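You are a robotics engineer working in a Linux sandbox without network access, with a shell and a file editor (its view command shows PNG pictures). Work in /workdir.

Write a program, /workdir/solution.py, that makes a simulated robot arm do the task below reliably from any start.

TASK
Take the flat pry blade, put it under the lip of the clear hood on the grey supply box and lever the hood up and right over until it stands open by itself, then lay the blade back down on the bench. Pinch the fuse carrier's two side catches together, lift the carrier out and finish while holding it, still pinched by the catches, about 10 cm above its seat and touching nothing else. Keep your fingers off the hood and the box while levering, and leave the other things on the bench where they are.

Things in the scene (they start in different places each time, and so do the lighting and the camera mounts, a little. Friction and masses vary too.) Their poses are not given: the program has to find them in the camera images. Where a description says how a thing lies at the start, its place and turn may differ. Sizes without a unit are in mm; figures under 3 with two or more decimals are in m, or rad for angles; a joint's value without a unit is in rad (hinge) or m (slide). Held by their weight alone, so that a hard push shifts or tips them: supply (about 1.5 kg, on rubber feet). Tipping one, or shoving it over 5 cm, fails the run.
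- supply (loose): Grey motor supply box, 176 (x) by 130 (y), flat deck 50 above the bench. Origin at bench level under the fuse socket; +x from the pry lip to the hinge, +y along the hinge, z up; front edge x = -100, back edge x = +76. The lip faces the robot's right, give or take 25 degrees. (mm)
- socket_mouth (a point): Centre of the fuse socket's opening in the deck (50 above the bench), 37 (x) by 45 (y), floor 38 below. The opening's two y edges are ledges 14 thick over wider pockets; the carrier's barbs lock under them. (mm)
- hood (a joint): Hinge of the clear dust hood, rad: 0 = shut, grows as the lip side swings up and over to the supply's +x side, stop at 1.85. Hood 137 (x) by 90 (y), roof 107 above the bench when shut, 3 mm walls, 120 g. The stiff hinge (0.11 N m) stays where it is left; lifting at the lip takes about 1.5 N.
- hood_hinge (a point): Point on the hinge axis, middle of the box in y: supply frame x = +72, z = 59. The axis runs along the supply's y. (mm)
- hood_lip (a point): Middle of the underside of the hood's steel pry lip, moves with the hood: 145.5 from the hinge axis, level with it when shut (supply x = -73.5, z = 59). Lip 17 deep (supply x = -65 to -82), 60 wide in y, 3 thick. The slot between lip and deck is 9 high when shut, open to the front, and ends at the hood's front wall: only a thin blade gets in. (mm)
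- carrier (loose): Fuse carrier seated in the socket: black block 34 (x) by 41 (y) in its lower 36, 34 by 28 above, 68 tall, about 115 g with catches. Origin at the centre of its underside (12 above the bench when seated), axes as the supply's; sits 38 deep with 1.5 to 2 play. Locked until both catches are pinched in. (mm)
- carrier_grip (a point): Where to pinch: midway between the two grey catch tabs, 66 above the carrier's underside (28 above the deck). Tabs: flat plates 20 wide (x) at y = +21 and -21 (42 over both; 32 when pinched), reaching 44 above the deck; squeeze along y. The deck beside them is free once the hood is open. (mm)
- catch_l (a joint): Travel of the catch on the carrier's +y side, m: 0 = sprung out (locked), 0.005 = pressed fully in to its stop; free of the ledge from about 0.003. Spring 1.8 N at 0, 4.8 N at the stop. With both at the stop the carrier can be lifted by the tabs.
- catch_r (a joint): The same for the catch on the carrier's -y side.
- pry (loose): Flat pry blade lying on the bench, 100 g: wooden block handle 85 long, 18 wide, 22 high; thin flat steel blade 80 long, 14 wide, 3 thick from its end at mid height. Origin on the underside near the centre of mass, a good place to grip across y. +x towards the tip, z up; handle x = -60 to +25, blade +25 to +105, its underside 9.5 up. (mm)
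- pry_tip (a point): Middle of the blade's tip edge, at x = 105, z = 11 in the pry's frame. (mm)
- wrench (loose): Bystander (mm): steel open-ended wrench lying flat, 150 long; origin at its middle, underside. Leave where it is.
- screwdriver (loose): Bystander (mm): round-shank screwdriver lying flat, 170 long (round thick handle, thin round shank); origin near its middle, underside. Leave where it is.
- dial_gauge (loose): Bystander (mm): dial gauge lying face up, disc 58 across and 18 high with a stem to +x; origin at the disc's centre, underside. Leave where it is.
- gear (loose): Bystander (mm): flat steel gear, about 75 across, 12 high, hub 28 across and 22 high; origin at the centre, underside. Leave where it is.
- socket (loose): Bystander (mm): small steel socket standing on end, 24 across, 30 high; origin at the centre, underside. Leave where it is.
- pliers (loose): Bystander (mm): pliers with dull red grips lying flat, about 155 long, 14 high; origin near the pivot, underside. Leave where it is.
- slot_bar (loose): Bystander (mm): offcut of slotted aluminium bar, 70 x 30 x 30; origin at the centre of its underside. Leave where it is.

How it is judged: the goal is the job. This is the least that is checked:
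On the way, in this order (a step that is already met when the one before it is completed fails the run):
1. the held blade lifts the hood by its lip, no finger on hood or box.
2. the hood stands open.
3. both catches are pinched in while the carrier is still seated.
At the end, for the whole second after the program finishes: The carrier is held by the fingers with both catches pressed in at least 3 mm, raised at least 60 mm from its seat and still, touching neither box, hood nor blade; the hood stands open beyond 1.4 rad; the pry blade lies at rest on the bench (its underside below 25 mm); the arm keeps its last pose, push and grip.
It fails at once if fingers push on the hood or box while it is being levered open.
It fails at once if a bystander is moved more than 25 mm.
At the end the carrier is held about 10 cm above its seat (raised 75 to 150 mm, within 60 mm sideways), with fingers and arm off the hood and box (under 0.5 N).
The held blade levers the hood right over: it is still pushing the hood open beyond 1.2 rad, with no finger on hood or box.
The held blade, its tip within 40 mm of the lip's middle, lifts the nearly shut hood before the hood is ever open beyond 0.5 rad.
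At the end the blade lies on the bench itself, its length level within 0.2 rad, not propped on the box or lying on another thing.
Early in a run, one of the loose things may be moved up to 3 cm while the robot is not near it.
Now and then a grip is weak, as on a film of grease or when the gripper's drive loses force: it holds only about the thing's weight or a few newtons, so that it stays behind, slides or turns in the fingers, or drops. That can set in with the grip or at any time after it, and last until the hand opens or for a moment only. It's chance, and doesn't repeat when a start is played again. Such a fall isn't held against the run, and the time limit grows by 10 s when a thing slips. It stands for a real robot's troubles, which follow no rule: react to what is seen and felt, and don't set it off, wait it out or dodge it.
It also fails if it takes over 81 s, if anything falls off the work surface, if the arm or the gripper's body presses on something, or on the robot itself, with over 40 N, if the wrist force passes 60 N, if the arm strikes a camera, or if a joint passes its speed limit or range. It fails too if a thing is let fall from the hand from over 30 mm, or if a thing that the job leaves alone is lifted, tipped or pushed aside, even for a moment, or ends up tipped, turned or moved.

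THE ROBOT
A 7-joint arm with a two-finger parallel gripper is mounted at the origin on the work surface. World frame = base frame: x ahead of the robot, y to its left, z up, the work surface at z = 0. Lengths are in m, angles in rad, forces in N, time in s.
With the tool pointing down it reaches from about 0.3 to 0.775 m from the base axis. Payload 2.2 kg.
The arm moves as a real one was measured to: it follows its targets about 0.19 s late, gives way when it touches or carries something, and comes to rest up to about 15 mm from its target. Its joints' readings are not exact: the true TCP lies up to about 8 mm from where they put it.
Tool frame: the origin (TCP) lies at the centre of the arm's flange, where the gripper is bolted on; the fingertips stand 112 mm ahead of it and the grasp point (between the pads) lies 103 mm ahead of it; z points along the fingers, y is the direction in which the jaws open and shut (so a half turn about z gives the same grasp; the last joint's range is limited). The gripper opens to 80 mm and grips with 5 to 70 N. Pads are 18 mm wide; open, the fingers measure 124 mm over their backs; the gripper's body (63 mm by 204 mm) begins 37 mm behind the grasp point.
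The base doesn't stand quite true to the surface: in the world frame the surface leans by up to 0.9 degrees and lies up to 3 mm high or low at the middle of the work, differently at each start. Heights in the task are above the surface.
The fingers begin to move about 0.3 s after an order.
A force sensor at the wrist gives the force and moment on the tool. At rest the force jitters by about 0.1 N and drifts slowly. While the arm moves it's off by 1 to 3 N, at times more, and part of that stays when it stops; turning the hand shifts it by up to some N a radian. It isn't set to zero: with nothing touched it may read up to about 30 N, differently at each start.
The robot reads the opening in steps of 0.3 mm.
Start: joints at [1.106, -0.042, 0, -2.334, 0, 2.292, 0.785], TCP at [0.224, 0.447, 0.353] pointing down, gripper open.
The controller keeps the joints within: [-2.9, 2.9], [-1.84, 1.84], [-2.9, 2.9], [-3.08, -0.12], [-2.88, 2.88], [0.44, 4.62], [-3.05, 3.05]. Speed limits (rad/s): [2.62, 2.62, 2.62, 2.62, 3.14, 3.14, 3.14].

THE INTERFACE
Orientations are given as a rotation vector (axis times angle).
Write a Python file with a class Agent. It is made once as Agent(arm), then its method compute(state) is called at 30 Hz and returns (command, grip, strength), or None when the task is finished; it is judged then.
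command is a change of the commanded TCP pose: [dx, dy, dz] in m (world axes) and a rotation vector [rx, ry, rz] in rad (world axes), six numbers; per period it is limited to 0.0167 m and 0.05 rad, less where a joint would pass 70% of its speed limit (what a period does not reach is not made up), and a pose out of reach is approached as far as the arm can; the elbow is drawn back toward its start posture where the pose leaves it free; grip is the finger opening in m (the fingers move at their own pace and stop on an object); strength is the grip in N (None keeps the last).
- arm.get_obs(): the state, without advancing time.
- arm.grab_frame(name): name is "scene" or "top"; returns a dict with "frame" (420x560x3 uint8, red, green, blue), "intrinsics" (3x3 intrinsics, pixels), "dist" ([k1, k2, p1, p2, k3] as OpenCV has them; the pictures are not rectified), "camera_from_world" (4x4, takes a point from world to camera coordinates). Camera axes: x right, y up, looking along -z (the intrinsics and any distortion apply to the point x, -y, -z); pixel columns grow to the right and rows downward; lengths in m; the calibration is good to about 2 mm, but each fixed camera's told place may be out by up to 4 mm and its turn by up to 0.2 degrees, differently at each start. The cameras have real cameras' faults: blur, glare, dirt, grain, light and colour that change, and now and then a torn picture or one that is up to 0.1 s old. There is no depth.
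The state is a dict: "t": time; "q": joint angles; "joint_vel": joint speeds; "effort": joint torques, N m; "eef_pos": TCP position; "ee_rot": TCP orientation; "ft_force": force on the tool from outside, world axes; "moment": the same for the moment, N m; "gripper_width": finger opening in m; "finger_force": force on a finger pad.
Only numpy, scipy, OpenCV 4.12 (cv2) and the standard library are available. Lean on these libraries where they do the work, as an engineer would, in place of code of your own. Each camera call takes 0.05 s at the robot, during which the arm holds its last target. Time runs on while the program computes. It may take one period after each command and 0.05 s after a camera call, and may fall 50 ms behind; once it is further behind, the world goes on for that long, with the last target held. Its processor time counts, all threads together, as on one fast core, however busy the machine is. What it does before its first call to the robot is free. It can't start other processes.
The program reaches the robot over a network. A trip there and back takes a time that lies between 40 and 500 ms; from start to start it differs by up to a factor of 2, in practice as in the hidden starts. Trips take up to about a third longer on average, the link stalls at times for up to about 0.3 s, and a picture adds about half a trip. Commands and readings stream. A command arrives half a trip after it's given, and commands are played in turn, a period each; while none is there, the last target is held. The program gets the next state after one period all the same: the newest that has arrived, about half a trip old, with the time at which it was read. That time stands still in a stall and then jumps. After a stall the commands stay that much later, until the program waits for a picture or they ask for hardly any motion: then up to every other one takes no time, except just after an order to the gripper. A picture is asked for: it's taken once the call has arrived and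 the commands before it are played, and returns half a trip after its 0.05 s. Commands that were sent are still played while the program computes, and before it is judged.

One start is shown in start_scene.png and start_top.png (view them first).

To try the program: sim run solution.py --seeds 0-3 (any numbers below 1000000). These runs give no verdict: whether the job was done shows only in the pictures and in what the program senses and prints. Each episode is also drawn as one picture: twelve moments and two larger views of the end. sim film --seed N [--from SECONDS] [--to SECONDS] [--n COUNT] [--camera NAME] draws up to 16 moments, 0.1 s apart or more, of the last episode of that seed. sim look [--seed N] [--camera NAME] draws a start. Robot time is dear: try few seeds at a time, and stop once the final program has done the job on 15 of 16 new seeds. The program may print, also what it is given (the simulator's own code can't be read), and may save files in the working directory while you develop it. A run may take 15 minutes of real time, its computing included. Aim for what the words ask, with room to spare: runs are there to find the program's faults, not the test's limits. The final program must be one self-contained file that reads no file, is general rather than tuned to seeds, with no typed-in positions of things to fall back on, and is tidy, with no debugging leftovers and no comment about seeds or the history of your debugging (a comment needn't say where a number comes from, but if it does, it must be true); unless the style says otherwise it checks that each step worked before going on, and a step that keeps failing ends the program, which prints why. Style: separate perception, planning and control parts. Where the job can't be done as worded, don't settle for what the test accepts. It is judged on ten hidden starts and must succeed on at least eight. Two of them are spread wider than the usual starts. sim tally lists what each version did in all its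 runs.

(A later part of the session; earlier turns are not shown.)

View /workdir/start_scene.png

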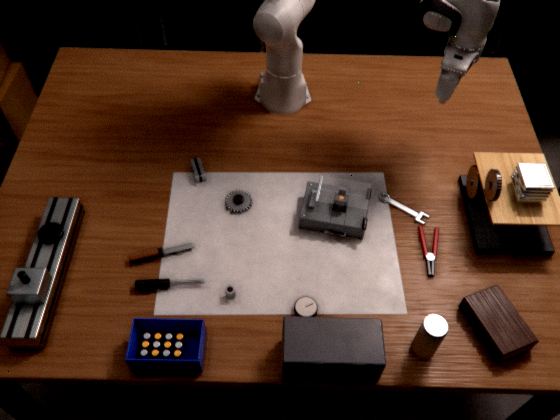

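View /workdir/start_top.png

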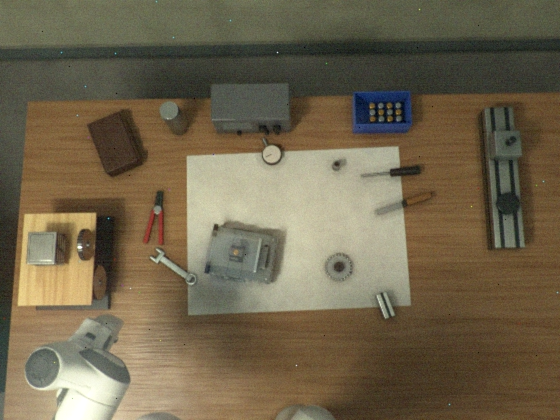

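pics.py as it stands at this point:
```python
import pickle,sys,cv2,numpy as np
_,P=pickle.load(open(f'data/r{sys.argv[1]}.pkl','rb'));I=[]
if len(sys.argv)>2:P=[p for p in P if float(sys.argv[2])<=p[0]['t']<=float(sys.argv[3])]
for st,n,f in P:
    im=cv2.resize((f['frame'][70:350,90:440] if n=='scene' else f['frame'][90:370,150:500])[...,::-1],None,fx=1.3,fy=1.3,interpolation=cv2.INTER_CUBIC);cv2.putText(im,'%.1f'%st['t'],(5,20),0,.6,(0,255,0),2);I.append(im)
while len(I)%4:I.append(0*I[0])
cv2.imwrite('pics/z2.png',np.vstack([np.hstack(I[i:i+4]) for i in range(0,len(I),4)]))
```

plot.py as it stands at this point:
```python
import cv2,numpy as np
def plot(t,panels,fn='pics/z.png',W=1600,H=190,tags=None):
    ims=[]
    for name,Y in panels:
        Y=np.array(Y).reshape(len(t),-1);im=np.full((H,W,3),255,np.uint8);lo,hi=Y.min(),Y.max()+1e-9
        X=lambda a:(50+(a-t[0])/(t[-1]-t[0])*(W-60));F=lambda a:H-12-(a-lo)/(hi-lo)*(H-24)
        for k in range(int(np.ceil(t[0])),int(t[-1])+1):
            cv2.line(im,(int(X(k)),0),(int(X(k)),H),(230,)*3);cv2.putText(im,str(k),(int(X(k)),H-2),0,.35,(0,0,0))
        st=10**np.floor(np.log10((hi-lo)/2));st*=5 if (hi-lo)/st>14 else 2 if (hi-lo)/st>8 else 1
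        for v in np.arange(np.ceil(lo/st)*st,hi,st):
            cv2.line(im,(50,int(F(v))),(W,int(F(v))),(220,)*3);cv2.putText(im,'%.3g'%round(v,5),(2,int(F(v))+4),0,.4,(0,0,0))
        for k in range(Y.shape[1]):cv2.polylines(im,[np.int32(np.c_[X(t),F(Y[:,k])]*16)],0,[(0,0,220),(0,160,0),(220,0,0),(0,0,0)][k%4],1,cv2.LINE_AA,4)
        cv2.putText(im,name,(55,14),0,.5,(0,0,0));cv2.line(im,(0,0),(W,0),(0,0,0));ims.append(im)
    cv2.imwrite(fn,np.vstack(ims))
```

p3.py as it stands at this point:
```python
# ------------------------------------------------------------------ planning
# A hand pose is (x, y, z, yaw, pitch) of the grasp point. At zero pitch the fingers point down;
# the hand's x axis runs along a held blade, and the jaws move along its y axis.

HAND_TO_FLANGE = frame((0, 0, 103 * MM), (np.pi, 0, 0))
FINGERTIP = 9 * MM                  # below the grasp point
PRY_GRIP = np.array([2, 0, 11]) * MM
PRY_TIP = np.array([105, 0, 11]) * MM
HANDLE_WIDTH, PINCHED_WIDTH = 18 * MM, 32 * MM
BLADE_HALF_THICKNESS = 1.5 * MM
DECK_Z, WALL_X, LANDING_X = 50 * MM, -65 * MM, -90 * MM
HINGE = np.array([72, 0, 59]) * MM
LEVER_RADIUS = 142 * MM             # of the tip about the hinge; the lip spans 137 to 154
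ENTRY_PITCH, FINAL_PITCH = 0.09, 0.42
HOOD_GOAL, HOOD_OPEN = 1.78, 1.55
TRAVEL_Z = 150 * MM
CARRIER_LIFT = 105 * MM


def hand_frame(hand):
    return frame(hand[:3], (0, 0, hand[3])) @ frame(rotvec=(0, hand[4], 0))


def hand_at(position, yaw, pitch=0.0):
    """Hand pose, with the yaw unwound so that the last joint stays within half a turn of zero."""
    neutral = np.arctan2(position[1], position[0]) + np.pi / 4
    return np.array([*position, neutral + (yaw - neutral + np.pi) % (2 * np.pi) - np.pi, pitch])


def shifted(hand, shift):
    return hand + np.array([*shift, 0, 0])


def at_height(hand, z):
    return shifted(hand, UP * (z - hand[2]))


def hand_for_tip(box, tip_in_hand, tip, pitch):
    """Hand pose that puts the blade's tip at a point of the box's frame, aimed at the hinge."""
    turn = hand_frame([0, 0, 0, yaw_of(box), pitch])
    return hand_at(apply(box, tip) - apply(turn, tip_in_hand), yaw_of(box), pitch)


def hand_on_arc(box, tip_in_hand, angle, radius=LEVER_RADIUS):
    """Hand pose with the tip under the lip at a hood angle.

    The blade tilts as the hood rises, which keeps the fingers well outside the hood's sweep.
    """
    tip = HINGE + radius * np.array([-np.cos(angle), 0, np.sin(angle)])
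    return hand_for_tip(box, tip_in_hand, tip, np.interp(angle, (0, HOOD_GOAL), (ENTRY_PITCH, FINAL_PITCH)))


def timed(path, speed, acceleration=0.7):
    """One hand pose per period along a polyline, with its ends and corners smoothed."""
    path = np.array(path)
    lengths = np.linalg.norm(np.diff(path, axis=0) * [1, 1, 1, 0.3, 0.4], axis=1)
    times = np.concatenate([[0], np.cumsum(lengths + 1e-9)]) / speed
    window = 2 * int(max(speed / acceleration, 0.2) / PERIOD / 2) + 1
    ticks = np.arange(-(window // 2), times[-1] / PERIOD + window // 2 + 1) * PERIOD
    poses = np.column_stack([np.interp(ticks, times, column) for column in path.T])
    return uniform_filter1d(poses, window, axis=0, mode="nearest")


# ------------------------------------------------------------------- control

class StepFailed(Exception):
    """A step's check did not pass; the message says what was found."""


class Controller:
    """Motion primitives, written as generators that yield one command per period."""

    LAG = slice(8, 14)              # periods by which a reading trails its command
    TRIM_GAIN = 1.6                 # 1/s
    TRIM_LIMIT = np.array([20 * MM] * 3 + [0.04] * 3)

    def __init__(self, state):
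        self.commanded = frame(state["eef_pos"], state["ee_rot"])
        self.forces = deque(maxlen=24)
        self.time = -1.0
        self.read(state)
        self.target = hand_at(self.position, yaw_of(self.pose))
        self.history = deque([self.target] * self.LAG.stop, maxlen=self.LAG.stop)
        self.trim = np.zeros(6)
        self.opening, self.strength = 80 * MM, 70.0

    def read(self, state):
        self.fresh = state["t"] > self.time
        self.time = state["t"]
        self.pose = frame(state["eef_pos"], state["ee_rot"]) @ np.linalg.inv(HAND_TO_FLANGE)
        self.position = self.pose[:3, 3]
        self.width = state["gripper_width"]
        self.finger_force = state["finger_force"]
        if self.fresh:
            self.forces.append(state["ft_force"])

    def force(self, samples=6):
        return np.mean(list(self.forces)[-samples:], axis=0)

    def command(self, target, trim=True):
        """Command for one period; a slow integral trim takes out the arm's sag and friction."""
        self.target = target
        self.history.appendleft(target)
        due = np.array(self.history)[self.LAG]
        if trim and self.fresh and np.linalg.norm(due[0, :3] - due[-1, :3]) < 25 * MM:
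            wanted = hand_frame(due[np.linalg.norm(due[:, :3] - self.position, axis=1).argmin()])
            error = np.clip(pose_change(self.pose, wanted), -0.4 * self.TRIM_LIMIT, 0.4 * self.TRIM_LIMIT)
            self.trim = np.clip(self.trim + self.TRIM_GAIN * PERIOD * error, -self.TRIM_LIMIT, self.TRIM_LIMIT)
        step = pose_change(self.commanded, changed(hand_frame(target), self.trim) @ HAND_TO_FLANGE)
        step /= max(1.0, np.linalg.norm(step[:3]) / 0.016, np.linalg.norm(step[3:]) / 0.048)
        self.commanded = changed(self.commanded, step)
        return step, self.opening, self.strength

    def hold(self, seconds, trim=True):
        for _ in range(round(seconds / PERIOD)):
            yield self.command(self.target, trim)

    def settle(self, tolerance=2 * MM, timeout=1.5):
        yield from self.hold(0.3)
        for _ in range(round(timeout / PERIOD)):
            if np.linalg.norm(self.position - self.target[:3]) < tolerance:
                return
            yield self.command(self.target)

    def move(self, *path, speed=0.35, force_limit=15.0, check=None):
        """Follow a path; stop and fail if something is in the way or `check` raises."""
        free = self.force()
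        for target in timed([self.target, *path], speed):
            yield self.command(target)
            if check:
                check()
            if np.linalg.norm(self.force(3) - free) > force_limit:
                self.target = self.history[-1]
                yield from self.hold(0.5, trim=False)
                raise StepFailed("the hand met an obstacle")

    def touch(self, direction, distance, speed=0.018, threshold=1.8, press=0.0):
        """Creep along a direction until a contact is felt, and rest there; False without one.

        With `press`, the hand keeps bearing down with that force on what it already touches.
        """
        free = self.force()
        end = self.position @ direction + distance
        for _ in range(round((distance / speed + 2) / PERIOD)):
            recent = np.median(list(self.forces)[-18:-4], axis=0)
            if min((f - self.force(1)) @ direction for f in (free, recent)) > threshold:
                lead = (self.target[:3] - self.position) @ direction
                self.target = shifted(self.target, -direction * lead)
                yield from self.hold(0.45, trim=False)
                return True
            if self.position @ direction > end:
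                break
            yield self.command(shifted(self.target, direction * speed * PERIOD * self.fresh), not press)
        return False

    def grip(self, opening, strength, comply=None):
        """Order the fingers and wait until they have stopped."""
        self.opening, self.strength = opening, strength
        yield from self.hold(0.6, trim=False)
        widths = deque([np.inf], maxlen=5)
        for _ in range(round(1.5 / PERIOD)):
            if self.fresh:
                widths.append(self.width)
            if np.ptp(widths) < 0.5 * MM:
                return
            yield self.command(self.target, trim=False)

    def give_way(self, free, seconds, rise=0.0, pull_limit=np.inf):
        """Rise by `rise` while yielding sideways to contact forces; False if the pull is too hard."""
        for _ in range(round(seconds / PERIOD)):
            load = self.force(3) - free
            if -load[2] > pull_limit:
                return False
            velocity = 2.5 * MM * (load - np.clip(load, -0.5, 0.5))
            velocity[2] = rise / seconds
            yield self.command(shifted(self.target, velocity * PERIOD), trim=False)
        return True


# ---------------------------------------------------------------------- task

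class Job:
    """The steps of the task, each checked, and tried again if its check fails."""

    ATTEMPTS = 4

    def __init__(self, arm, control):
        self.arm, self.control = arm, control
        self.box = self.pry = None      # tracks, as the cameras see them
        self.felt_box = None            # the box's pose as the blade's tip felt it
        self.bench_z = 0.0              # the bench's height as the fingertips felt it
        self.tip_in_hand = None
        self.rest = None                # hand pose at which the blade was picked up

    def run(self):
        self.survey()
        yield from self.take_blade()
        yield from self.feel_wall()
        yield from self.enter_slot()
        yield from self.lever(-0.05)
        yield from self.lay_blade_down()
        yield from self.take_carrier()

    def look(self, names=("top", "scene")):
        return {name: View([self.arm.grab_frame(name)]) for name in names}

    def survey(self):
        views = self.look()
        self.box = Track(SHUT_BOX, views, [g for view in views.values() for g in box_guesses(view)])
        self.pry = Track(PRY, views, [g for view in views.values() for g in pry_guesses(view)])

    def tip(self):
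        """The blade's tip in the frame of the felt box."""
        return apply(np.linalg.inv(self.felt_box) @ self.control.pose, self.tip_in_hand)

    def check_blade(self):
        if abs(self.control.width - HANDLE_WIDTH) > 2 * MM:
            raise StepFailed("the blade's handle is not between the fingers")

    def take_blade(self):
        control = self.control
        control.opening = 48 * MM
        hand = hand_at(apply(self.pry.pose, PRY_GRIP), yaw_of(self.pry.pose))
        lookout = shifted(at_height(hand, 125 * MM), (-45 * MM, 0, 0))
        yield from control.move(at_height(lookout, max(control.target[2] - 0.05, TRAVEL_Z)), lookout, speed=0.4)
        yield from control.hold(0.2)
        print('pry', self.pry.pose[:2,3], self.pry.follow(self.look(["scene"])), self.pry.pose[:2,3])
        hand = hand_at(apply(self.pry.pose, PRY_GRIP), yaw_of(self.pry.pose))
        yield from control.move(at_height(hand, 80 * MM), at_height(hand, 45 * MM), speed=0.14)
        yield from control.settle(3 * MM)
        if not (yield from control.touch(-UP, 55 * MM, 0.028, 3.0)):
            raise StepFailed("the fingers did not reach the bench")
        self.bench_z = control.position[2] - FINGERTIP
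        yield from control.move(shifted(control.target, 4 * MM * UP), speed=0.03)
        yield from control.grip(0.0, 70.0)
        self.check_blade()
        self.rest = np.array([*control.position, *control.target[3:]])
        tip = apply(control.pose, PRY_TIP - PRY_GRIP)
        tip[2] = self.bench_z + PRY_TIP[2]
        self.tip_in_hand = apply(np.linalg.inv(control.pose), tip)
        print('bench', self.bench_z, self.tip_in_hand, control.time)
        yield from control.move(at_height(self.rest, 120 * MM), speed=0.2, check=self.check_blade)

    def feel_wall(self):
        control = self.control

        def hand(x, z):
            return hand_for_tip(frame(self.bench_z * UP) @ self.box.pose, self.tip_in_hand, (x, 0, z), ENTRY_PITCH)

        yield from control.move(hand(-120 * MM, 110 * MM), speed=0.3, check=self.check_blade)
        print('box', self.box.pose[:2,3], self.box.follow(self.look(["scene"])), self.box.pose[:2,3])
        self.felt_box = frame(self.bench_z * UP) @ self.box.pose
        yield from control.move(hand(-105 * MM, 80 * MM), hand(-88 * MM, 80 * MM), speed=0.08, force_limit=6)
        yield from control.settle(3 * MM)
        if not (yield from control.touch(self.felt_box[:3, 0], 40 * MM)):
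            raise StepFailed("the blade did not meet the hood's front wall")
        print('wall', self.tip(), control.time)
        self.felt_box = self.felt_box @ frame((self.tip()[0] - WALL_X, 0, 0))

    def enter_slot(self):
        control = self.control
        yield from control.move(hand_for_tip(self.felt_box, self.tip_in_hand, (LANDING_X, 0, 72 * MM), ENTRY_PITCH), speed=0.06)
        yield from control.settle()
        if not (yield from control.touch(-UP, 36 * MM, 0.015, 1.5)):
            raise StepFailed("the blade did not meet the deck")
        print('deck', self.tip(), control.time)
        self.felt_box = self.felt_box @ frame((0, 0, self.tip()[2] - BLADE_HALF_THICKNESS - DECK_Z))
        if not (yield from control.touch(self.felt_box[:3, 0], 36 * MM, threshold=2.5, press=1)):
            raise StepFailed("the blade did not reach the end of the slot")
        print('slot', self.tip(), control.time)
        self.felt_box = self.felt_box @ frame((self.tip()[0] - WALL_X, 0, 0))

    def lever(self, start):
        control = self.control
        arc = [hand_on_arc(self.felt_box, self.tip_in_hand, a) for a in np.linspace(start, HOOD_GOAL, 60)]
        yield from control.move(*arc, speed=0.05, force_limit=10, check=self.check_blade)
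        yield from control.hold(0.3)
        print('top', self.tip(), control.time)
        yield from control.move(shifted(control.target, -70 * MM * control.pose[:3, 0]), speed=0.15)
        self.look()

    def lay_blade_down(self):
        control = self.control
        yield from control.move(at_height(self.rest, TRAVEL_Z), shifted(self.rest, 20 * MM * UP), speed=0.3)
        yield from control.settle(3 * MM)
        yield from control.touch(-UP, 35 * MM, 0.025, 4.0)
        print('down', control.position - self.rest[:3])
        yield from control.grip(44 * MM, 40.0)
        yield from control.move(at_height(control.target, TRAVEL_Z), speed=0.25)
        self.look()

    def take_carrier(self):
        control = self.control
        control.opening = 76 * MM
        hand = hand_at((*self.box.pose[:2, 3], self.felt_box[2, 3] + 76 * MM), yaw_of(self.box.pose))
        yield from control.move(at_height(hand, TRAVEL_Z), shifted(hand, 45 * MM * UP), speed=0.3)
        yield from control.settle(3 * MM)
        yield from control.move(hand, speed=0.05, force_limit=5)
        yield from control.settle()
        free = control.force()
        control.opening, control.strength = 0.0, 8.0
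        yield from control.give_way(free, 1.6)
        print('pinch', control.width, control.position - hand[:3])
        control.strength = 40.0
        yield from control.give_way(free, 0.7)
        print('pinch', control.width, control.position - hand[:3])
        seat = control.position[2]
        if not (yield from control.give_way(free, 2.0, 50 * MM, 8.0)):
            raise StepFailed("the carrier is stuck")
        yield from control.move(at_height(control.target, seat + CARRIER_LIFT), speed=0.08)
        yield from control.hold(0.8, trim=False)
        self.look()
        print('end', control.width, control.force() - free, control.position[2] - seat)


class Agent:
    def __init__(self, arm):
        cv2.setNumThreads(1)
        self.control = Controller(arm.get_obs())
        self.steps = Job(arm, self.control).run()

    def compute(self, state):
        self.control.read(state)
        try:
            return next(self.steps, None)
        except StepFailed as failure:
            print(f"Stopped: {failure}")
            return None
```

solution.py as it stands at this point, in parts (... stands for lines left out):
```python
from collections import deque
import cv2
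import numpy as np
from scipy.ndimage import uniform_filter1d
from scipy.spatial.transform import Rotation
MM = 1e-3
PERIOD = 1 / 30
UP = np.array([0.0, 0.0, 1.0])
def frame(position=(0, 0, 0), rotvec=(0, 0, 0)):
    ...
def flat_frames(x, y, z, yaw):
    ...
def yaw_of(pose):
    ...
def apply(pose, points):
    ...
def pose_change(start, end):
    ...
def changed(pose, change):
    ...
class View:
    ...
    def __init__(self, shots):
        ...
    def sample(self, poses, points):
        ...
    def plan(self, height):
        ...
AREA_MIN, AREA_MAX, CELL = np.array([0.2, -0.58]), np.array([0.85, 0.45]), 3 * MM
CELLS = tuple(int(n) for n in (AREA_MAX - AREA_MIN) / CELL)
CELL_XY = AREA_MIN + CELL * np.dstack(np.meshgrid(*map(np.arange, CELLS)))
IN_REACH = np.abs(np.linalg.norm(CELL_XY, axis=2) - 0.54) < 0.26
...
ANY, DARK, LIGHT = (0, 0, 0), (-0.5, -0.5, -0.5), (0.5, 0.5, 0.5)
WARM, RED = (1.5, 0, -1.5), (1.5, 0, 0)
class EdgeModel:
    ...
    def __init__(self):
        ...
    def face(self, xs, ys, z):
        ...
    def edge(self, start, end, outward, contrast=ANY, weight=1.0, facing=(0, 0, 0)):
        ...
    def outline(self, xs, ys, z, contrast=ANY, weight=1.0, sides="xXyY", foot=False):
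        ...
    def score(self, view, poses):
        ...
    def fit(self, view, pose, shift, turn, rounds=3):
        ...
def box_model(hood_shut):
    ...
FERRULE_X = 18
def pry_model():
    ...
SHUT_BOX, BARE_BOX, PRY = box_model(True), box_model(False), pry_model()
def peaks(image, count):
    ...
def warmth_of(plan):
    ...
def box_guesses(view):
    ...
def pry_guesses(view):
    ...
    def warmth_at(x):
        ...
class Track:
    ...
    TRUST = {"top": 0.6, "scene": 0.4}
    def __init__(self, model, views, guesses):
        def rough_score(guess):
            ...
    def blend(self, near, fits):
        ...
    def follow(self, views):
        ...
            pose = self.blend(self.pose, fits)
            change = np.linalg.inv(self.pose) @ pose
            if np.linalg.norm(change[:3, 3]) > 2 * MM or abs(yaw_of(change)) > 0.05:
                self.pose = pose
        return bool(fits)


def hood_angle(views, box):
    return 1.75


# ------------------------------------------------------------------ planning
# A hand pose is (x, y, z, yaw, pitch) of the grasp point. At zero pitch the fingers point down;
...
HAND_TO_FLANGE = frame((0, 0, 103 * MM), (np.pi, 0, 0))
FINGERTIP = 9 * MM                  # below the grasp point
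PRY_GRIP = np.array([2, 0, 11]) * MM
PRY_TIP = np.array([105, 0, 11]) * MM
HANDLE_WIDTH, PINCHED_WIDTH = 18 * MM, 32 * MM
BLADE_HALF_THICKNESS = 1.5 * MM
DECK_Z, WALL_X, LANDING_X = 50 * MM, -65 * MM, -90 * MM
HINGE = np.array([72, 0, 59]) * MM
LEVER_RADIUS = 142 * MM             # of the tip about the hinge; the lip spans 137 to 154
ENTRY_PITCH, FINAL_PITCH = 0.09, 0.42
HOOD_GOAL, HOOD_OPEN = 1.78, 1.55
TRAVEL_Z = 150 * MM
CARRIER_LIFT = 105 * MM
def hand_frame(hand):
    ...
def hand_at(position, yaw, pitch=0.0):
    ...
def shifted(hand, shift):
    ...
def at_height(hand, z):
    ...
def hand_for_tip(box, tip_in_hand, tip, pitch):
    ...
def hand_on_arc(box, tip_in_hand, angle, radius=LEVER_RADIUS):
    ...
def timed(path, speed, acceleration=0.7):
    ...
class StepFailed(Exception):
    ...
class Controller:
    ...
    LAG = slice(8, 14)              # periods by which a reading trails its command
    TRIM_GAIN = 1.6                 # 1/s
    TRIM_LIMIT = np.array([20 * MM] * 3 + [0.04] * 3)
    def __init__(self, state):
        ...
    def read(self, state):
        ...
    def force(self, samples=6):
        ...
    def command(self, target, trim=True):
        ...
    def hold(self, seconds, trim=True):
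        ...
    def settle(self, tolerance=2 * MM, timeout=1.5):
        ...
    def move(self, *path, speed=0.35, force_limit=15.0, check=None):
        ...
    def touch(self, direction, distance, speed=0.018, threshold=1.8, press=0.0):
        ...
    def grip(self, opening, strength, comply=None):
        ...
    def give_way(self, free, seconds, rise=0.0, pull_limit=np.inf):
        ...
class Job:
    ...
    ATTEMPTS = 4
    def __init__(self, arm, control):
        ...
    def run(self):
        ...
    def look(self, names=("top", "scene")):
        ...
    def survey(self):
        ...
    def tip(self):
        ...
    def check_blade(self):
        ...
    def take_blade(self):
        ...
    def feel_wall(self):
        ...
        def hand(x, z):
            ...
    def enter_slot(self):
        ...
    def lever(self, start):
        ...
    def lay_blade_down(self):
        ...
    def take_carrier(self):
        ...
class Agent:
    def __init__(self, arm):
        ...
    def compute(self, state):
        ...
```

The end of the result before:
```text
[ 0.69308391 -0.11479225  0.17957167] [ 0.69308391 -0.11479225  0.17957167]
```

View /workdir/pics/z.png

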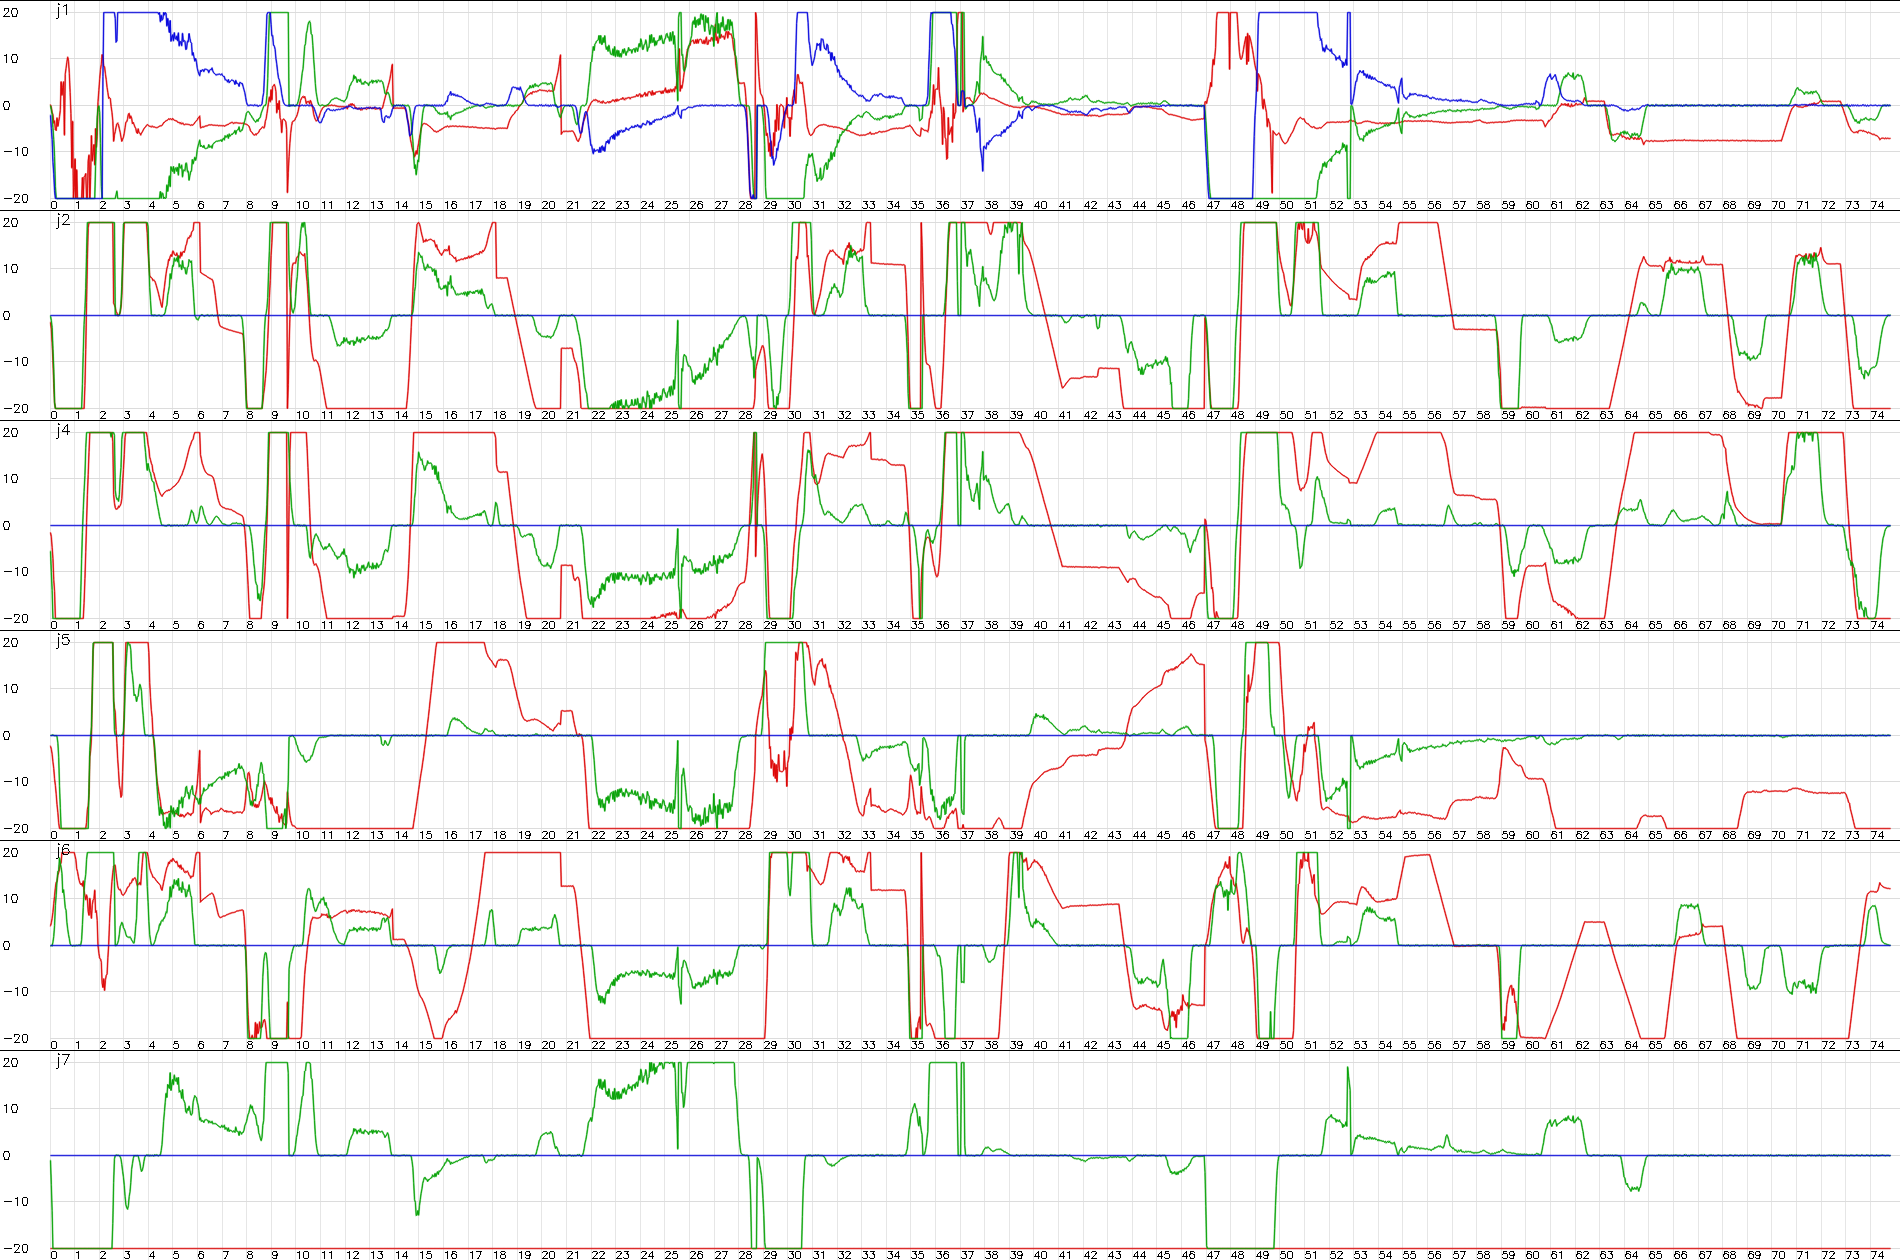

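```bash
cd /workdir; python3 - <<'E'
s=open('p3.py').read()
def rep(a,b):
    global s
    assert a in s,a
    s=s.replace(a,b)
rep('''    def command(self, target, trim=True):
        """Command for one period; a slow integral trim takes out the arm's sag and friction."""''','''    def command(self, target, trim=True):
        """Command for one period; a slow integral trim takes out the arm's sag and friction.

        `trim` is one switch, or one for each of the six axes.
        """''')
rep("if trim and self.fresh and","if self.fresh and")
rep("PERIOD * error,","PERIOD * error * trim,")
a=s.index("    def touch(");b=s.index("    def grip(")
s=s[:a]+'''    def touch(self, direction, distance, speed=0.02, threshold=1.8, bear=None):
        """Creep along a direction until a force stops the hand, and rest there; False if none does.

        With `bear`, the hand slides on a surface and holds the vertical force at that reading.
        """
        free = self.force()
        reached = deque([self.position @ direction] * 4, maxlen=4)
        end = reached[0] + distance
        for _ in range(round((distance / speed + 2) / PERIOD)):
            velocity = np.zeros(3)
            if self.fresh:
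                reached.append(self.position @ direction)
                push = (free - self.force(2)) @ direction
                stopped = reached[-1] - reached[0] < 1.2 * speed * PERIOD
                if push > threshold + (0.0 if stopped else 2.5):
                    lead = self.target[:3] @ direction - reached[-1]
                    self.target = shifted(self.target, -direction * lead)
                    yield from self.hold(0.3, trim=False)
                    return True
                if reached[-1] + 0.25 * speed > end:
                    break
                velocity = direction * speed
                if bear is not None:
                    velocity = velocity + UP * 5 * MM * np.clip(self.force(3)[2] - bear, -2, 2)
            yield self.command(shifted(self.target, velocity * PERIOD), np.array([1, 1, bear is None, 1, 1, 1]))
        return False

'''+s[b:]
rep(", comply=None","")
rep("(LANDING_X, 0, 72 * MM)","(LANDING_X, 0, 76 * MM)")
rep('''        if not (yield from control.touch(-UP, 36 * MM, 0.015, 1.5)):''','''        free = control.force()
        if not (yield from control.touch(-UP, 36 * MM, threshold=1.5)):''')
rep("press=1","bear=free[2] + 1.2")
rep("shifted(control.target, -70 * MM * control.pose[:3, 0]), speed=0.15)\n        self.look()","shifted(control.target, control.pose[:3, :3] @ (-50 * MM, 0, 12 * MM)), speed=0.12)")
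rep('''def timed(''','''def out_of_sight_line(hand, box, turn):
    """The hand swung about the base, to the right, until it is at least `turn` from the box."""
    swing = min(0.0, np.arctan2(box[1, 3], box[0, 3]) - turn - np.arctan2(hand[1], hand[0]))
    return hand_at(apply(frame(rotvec=swing * UP), hand[:3]), hand[3])


def timed(''')
rep("control.strength = 40.0","control.strength = 13.0")
open('p3.py','w').write(s)
E
cat > exp2.py <<'E'

def _run(self):
    global HOOD_GOAL
    c=self.control
    self.survey()
    yield from self.take_blade()
    yield from self.feel_wall()
    yield from self.enter_slot()
    a0=-.05
    H=lambda a,r=LEVER_RADIUS:hand_on_arc(self.felt_box,self.tip_in_hand,a,r)
    for a in (.35,.7,1.05,1.4,1.78):
        yield from c.move(*[H(x) for x in np.linspace(a0,a,20)],speed=.05);yield from c.hold(.5)
        a0=a-.22
        yield from c.move(H(a0),H(a0,.2),speed=.1)
        yield from c.move(out_of_sight_line(at_height(self.rest,.15),self.box.pose,.55));yield from c.hold(.2);self.look()
        if a<1.7: yield from c.move(H(a0,.2));yield from c.settle();yield from c.move(H(a0),speed=.06);yield from c.settle()
Job.run=_run
E
cat p1.py p2.py p3.py exp2.py devtail.py > exp.py; for i in 2 21; do sim run exp.py --seeds $i; mv data/last.pkl data/rh$i.pkl; done; python3 pics.py h2 20 90
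```

View /workdir/pics/z2.png

```text
seed 2: ran (80.75 s, 0.57 s of it while the program computed)
  peaks (forces smoothed over 0.04 s; joint_speed as a share of its limit): {'wrist_N': 17.75, 'joint_speed': 0.67}
  printed:
    pry [ 0.4207 -0.3809] True [ 0.4352 -0.3716]
    bench -0.0008899310781810485 [0.103  0.     0.0015] 9.3917
    box [0.5342 0.157 ] True [0.5342 0.157 ]
    wall [-0.0578 -0.0017  0.0794] 16.4
    deck [-0.0909  0.0009  0.0533] 20.9583
    slot [-0.0642 -0.0011  0.053 ] 23.2333
seed 2 drawn, picture: /workdir/pics/film_27_2.png
1 run
seed 21: ran (67.09 s, 0.51 s of it while the program computed)
  peaks (forces smoothed over 0.04 s; joint_speed as a share of its limit): {'wrist_N': 11.63, 'joint_speed': 0.52}
  printed:
    pry [ 0.5568 -0.177 ] True [ 0.5735 -0.2029]
    bench 0.006970073067088321 [0.103  0.     0.0015] 8.4583
    box [0.6465 0.1455] True [0.6465 0.1455]
    wall [-0.0658 -0.0027  0.0763] 13.9917
    deck [-0.0899 -0.0012  0.0488] 18.2917
    slot [-0.0648 -0.0026  0.0513] 20.325
seed 21 drawn, picture: /workdir/pics/film_28_21.png
1 run
```

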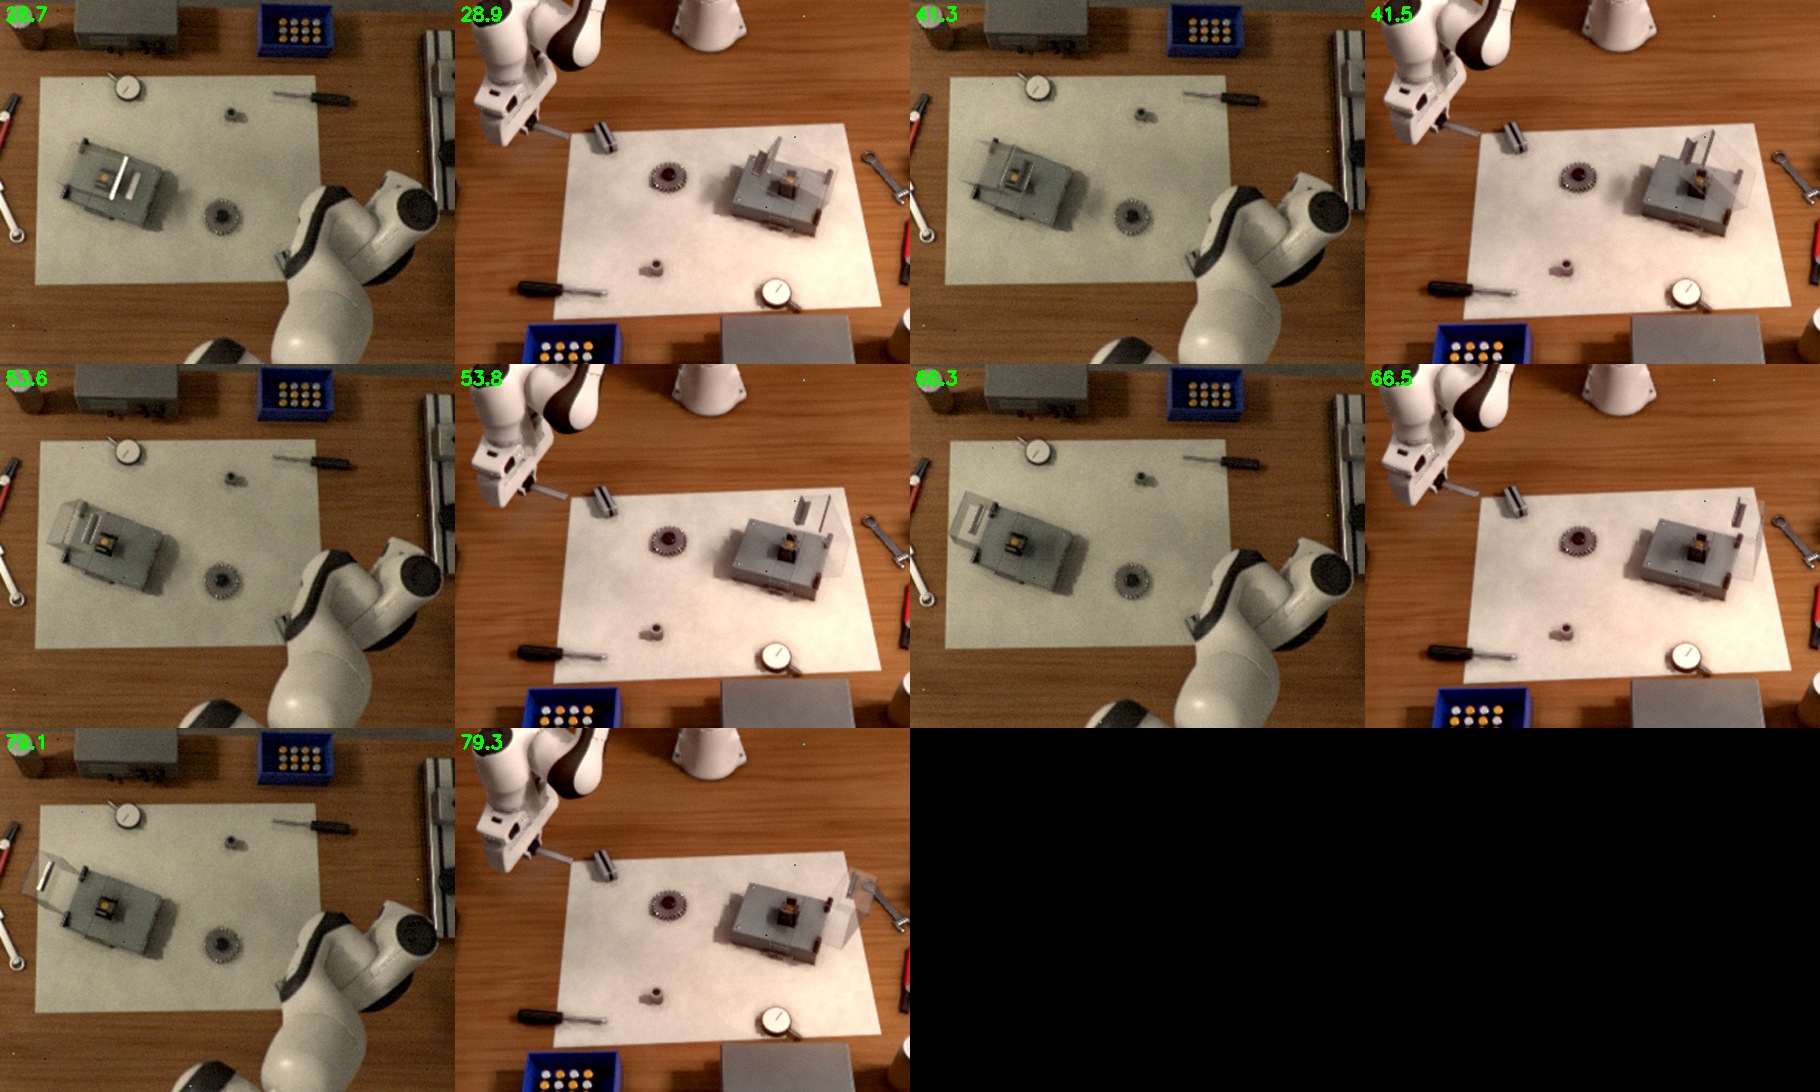

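```bash
cd /workdir; python3 - <<'E'
s=open('p2.py').read()
s=s[:s.index('def hood_angle')]+'''HOOD_ANGLES = np.arange(-0.04, 1.92, 0.01)


def hood_evidence(view, box):
    """For each of HOOD_ANGLES, how clearly bars show where the hood's lip and trim would be."""
    cos, sin = np.cos(HOOD_ANGLES), np.sin(HOOD_ANGLES)
    evidence = 0
    for radius, rise, half_length, half_width in ((144, 2, 26, 12), (134, 47, 40, 8)):
        x, z = 72 - radius * cos + rise * sin, 59 + radius * sin + rise * cos
        grid = [(dx, y, 0) for dx in np.linspace(-half_width, half_width, 9)
                for y in np.linspace(-half_length, half_length, 9)]
        patch = view.sample(box @ flat_frames(x * MM, 0, z * MM, 0), np.array(grid) * MM)
        patch = patch.reshape(len(x), 9, 9, 3)
        left, right = patch[:, 2:7] - patch[:, :1], patch[:, 2:7] - patch[:, -1:]
        ridges = np.concatenate([np.minimum(left, right), -np.maximum(left, right)], axis=1)
        strength = np.percentile(ridges, 25, axis=2).clip(0).max(axis=(1, 2))
        evidence = evidence + np.arcsinh(strength / 0.05)
    return uniform_filter1d(evidence, 7)


def hood_angle(views, box):
    return 1.75


'''
open('p2.py','w').write(s)
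E
cat p1.py p2.py p3.py > solution.py
cat > th.py <<'E'
from solution import *;import pickle,sys;from plot import *
pan=[]
for n in sys.argv[1:]:
    _,P=pickle.load(open(f'data/r{n}.pkl','rb'))
    prs=[{'top':View([P[i][2]]),'scene':View([P[i+1][2]])} for i in range(len(P)-1) if P[i][1]=='top']
    V=prs[0];B=Track(SHUT_BOX,V,[g for v in V.values() for g in box_guesses(v)])
    for V in prs:
        e=[hood_evidence(v,B.offsets[k]@B.pose) for k,v in V.items()];pan.append((n+' %.2f'%HOOD_ANGLES[sum(e).argmax()],np.c_[e[0],e[1],sum(e)]))
plot(HOOD_ANGLES*10,pan,W=1000,H=100)
E
python3 th.py h2 h21 1; python3 pics.py h21
```

View /workdir/pics/z.png

View /workdir/pics/z2.png

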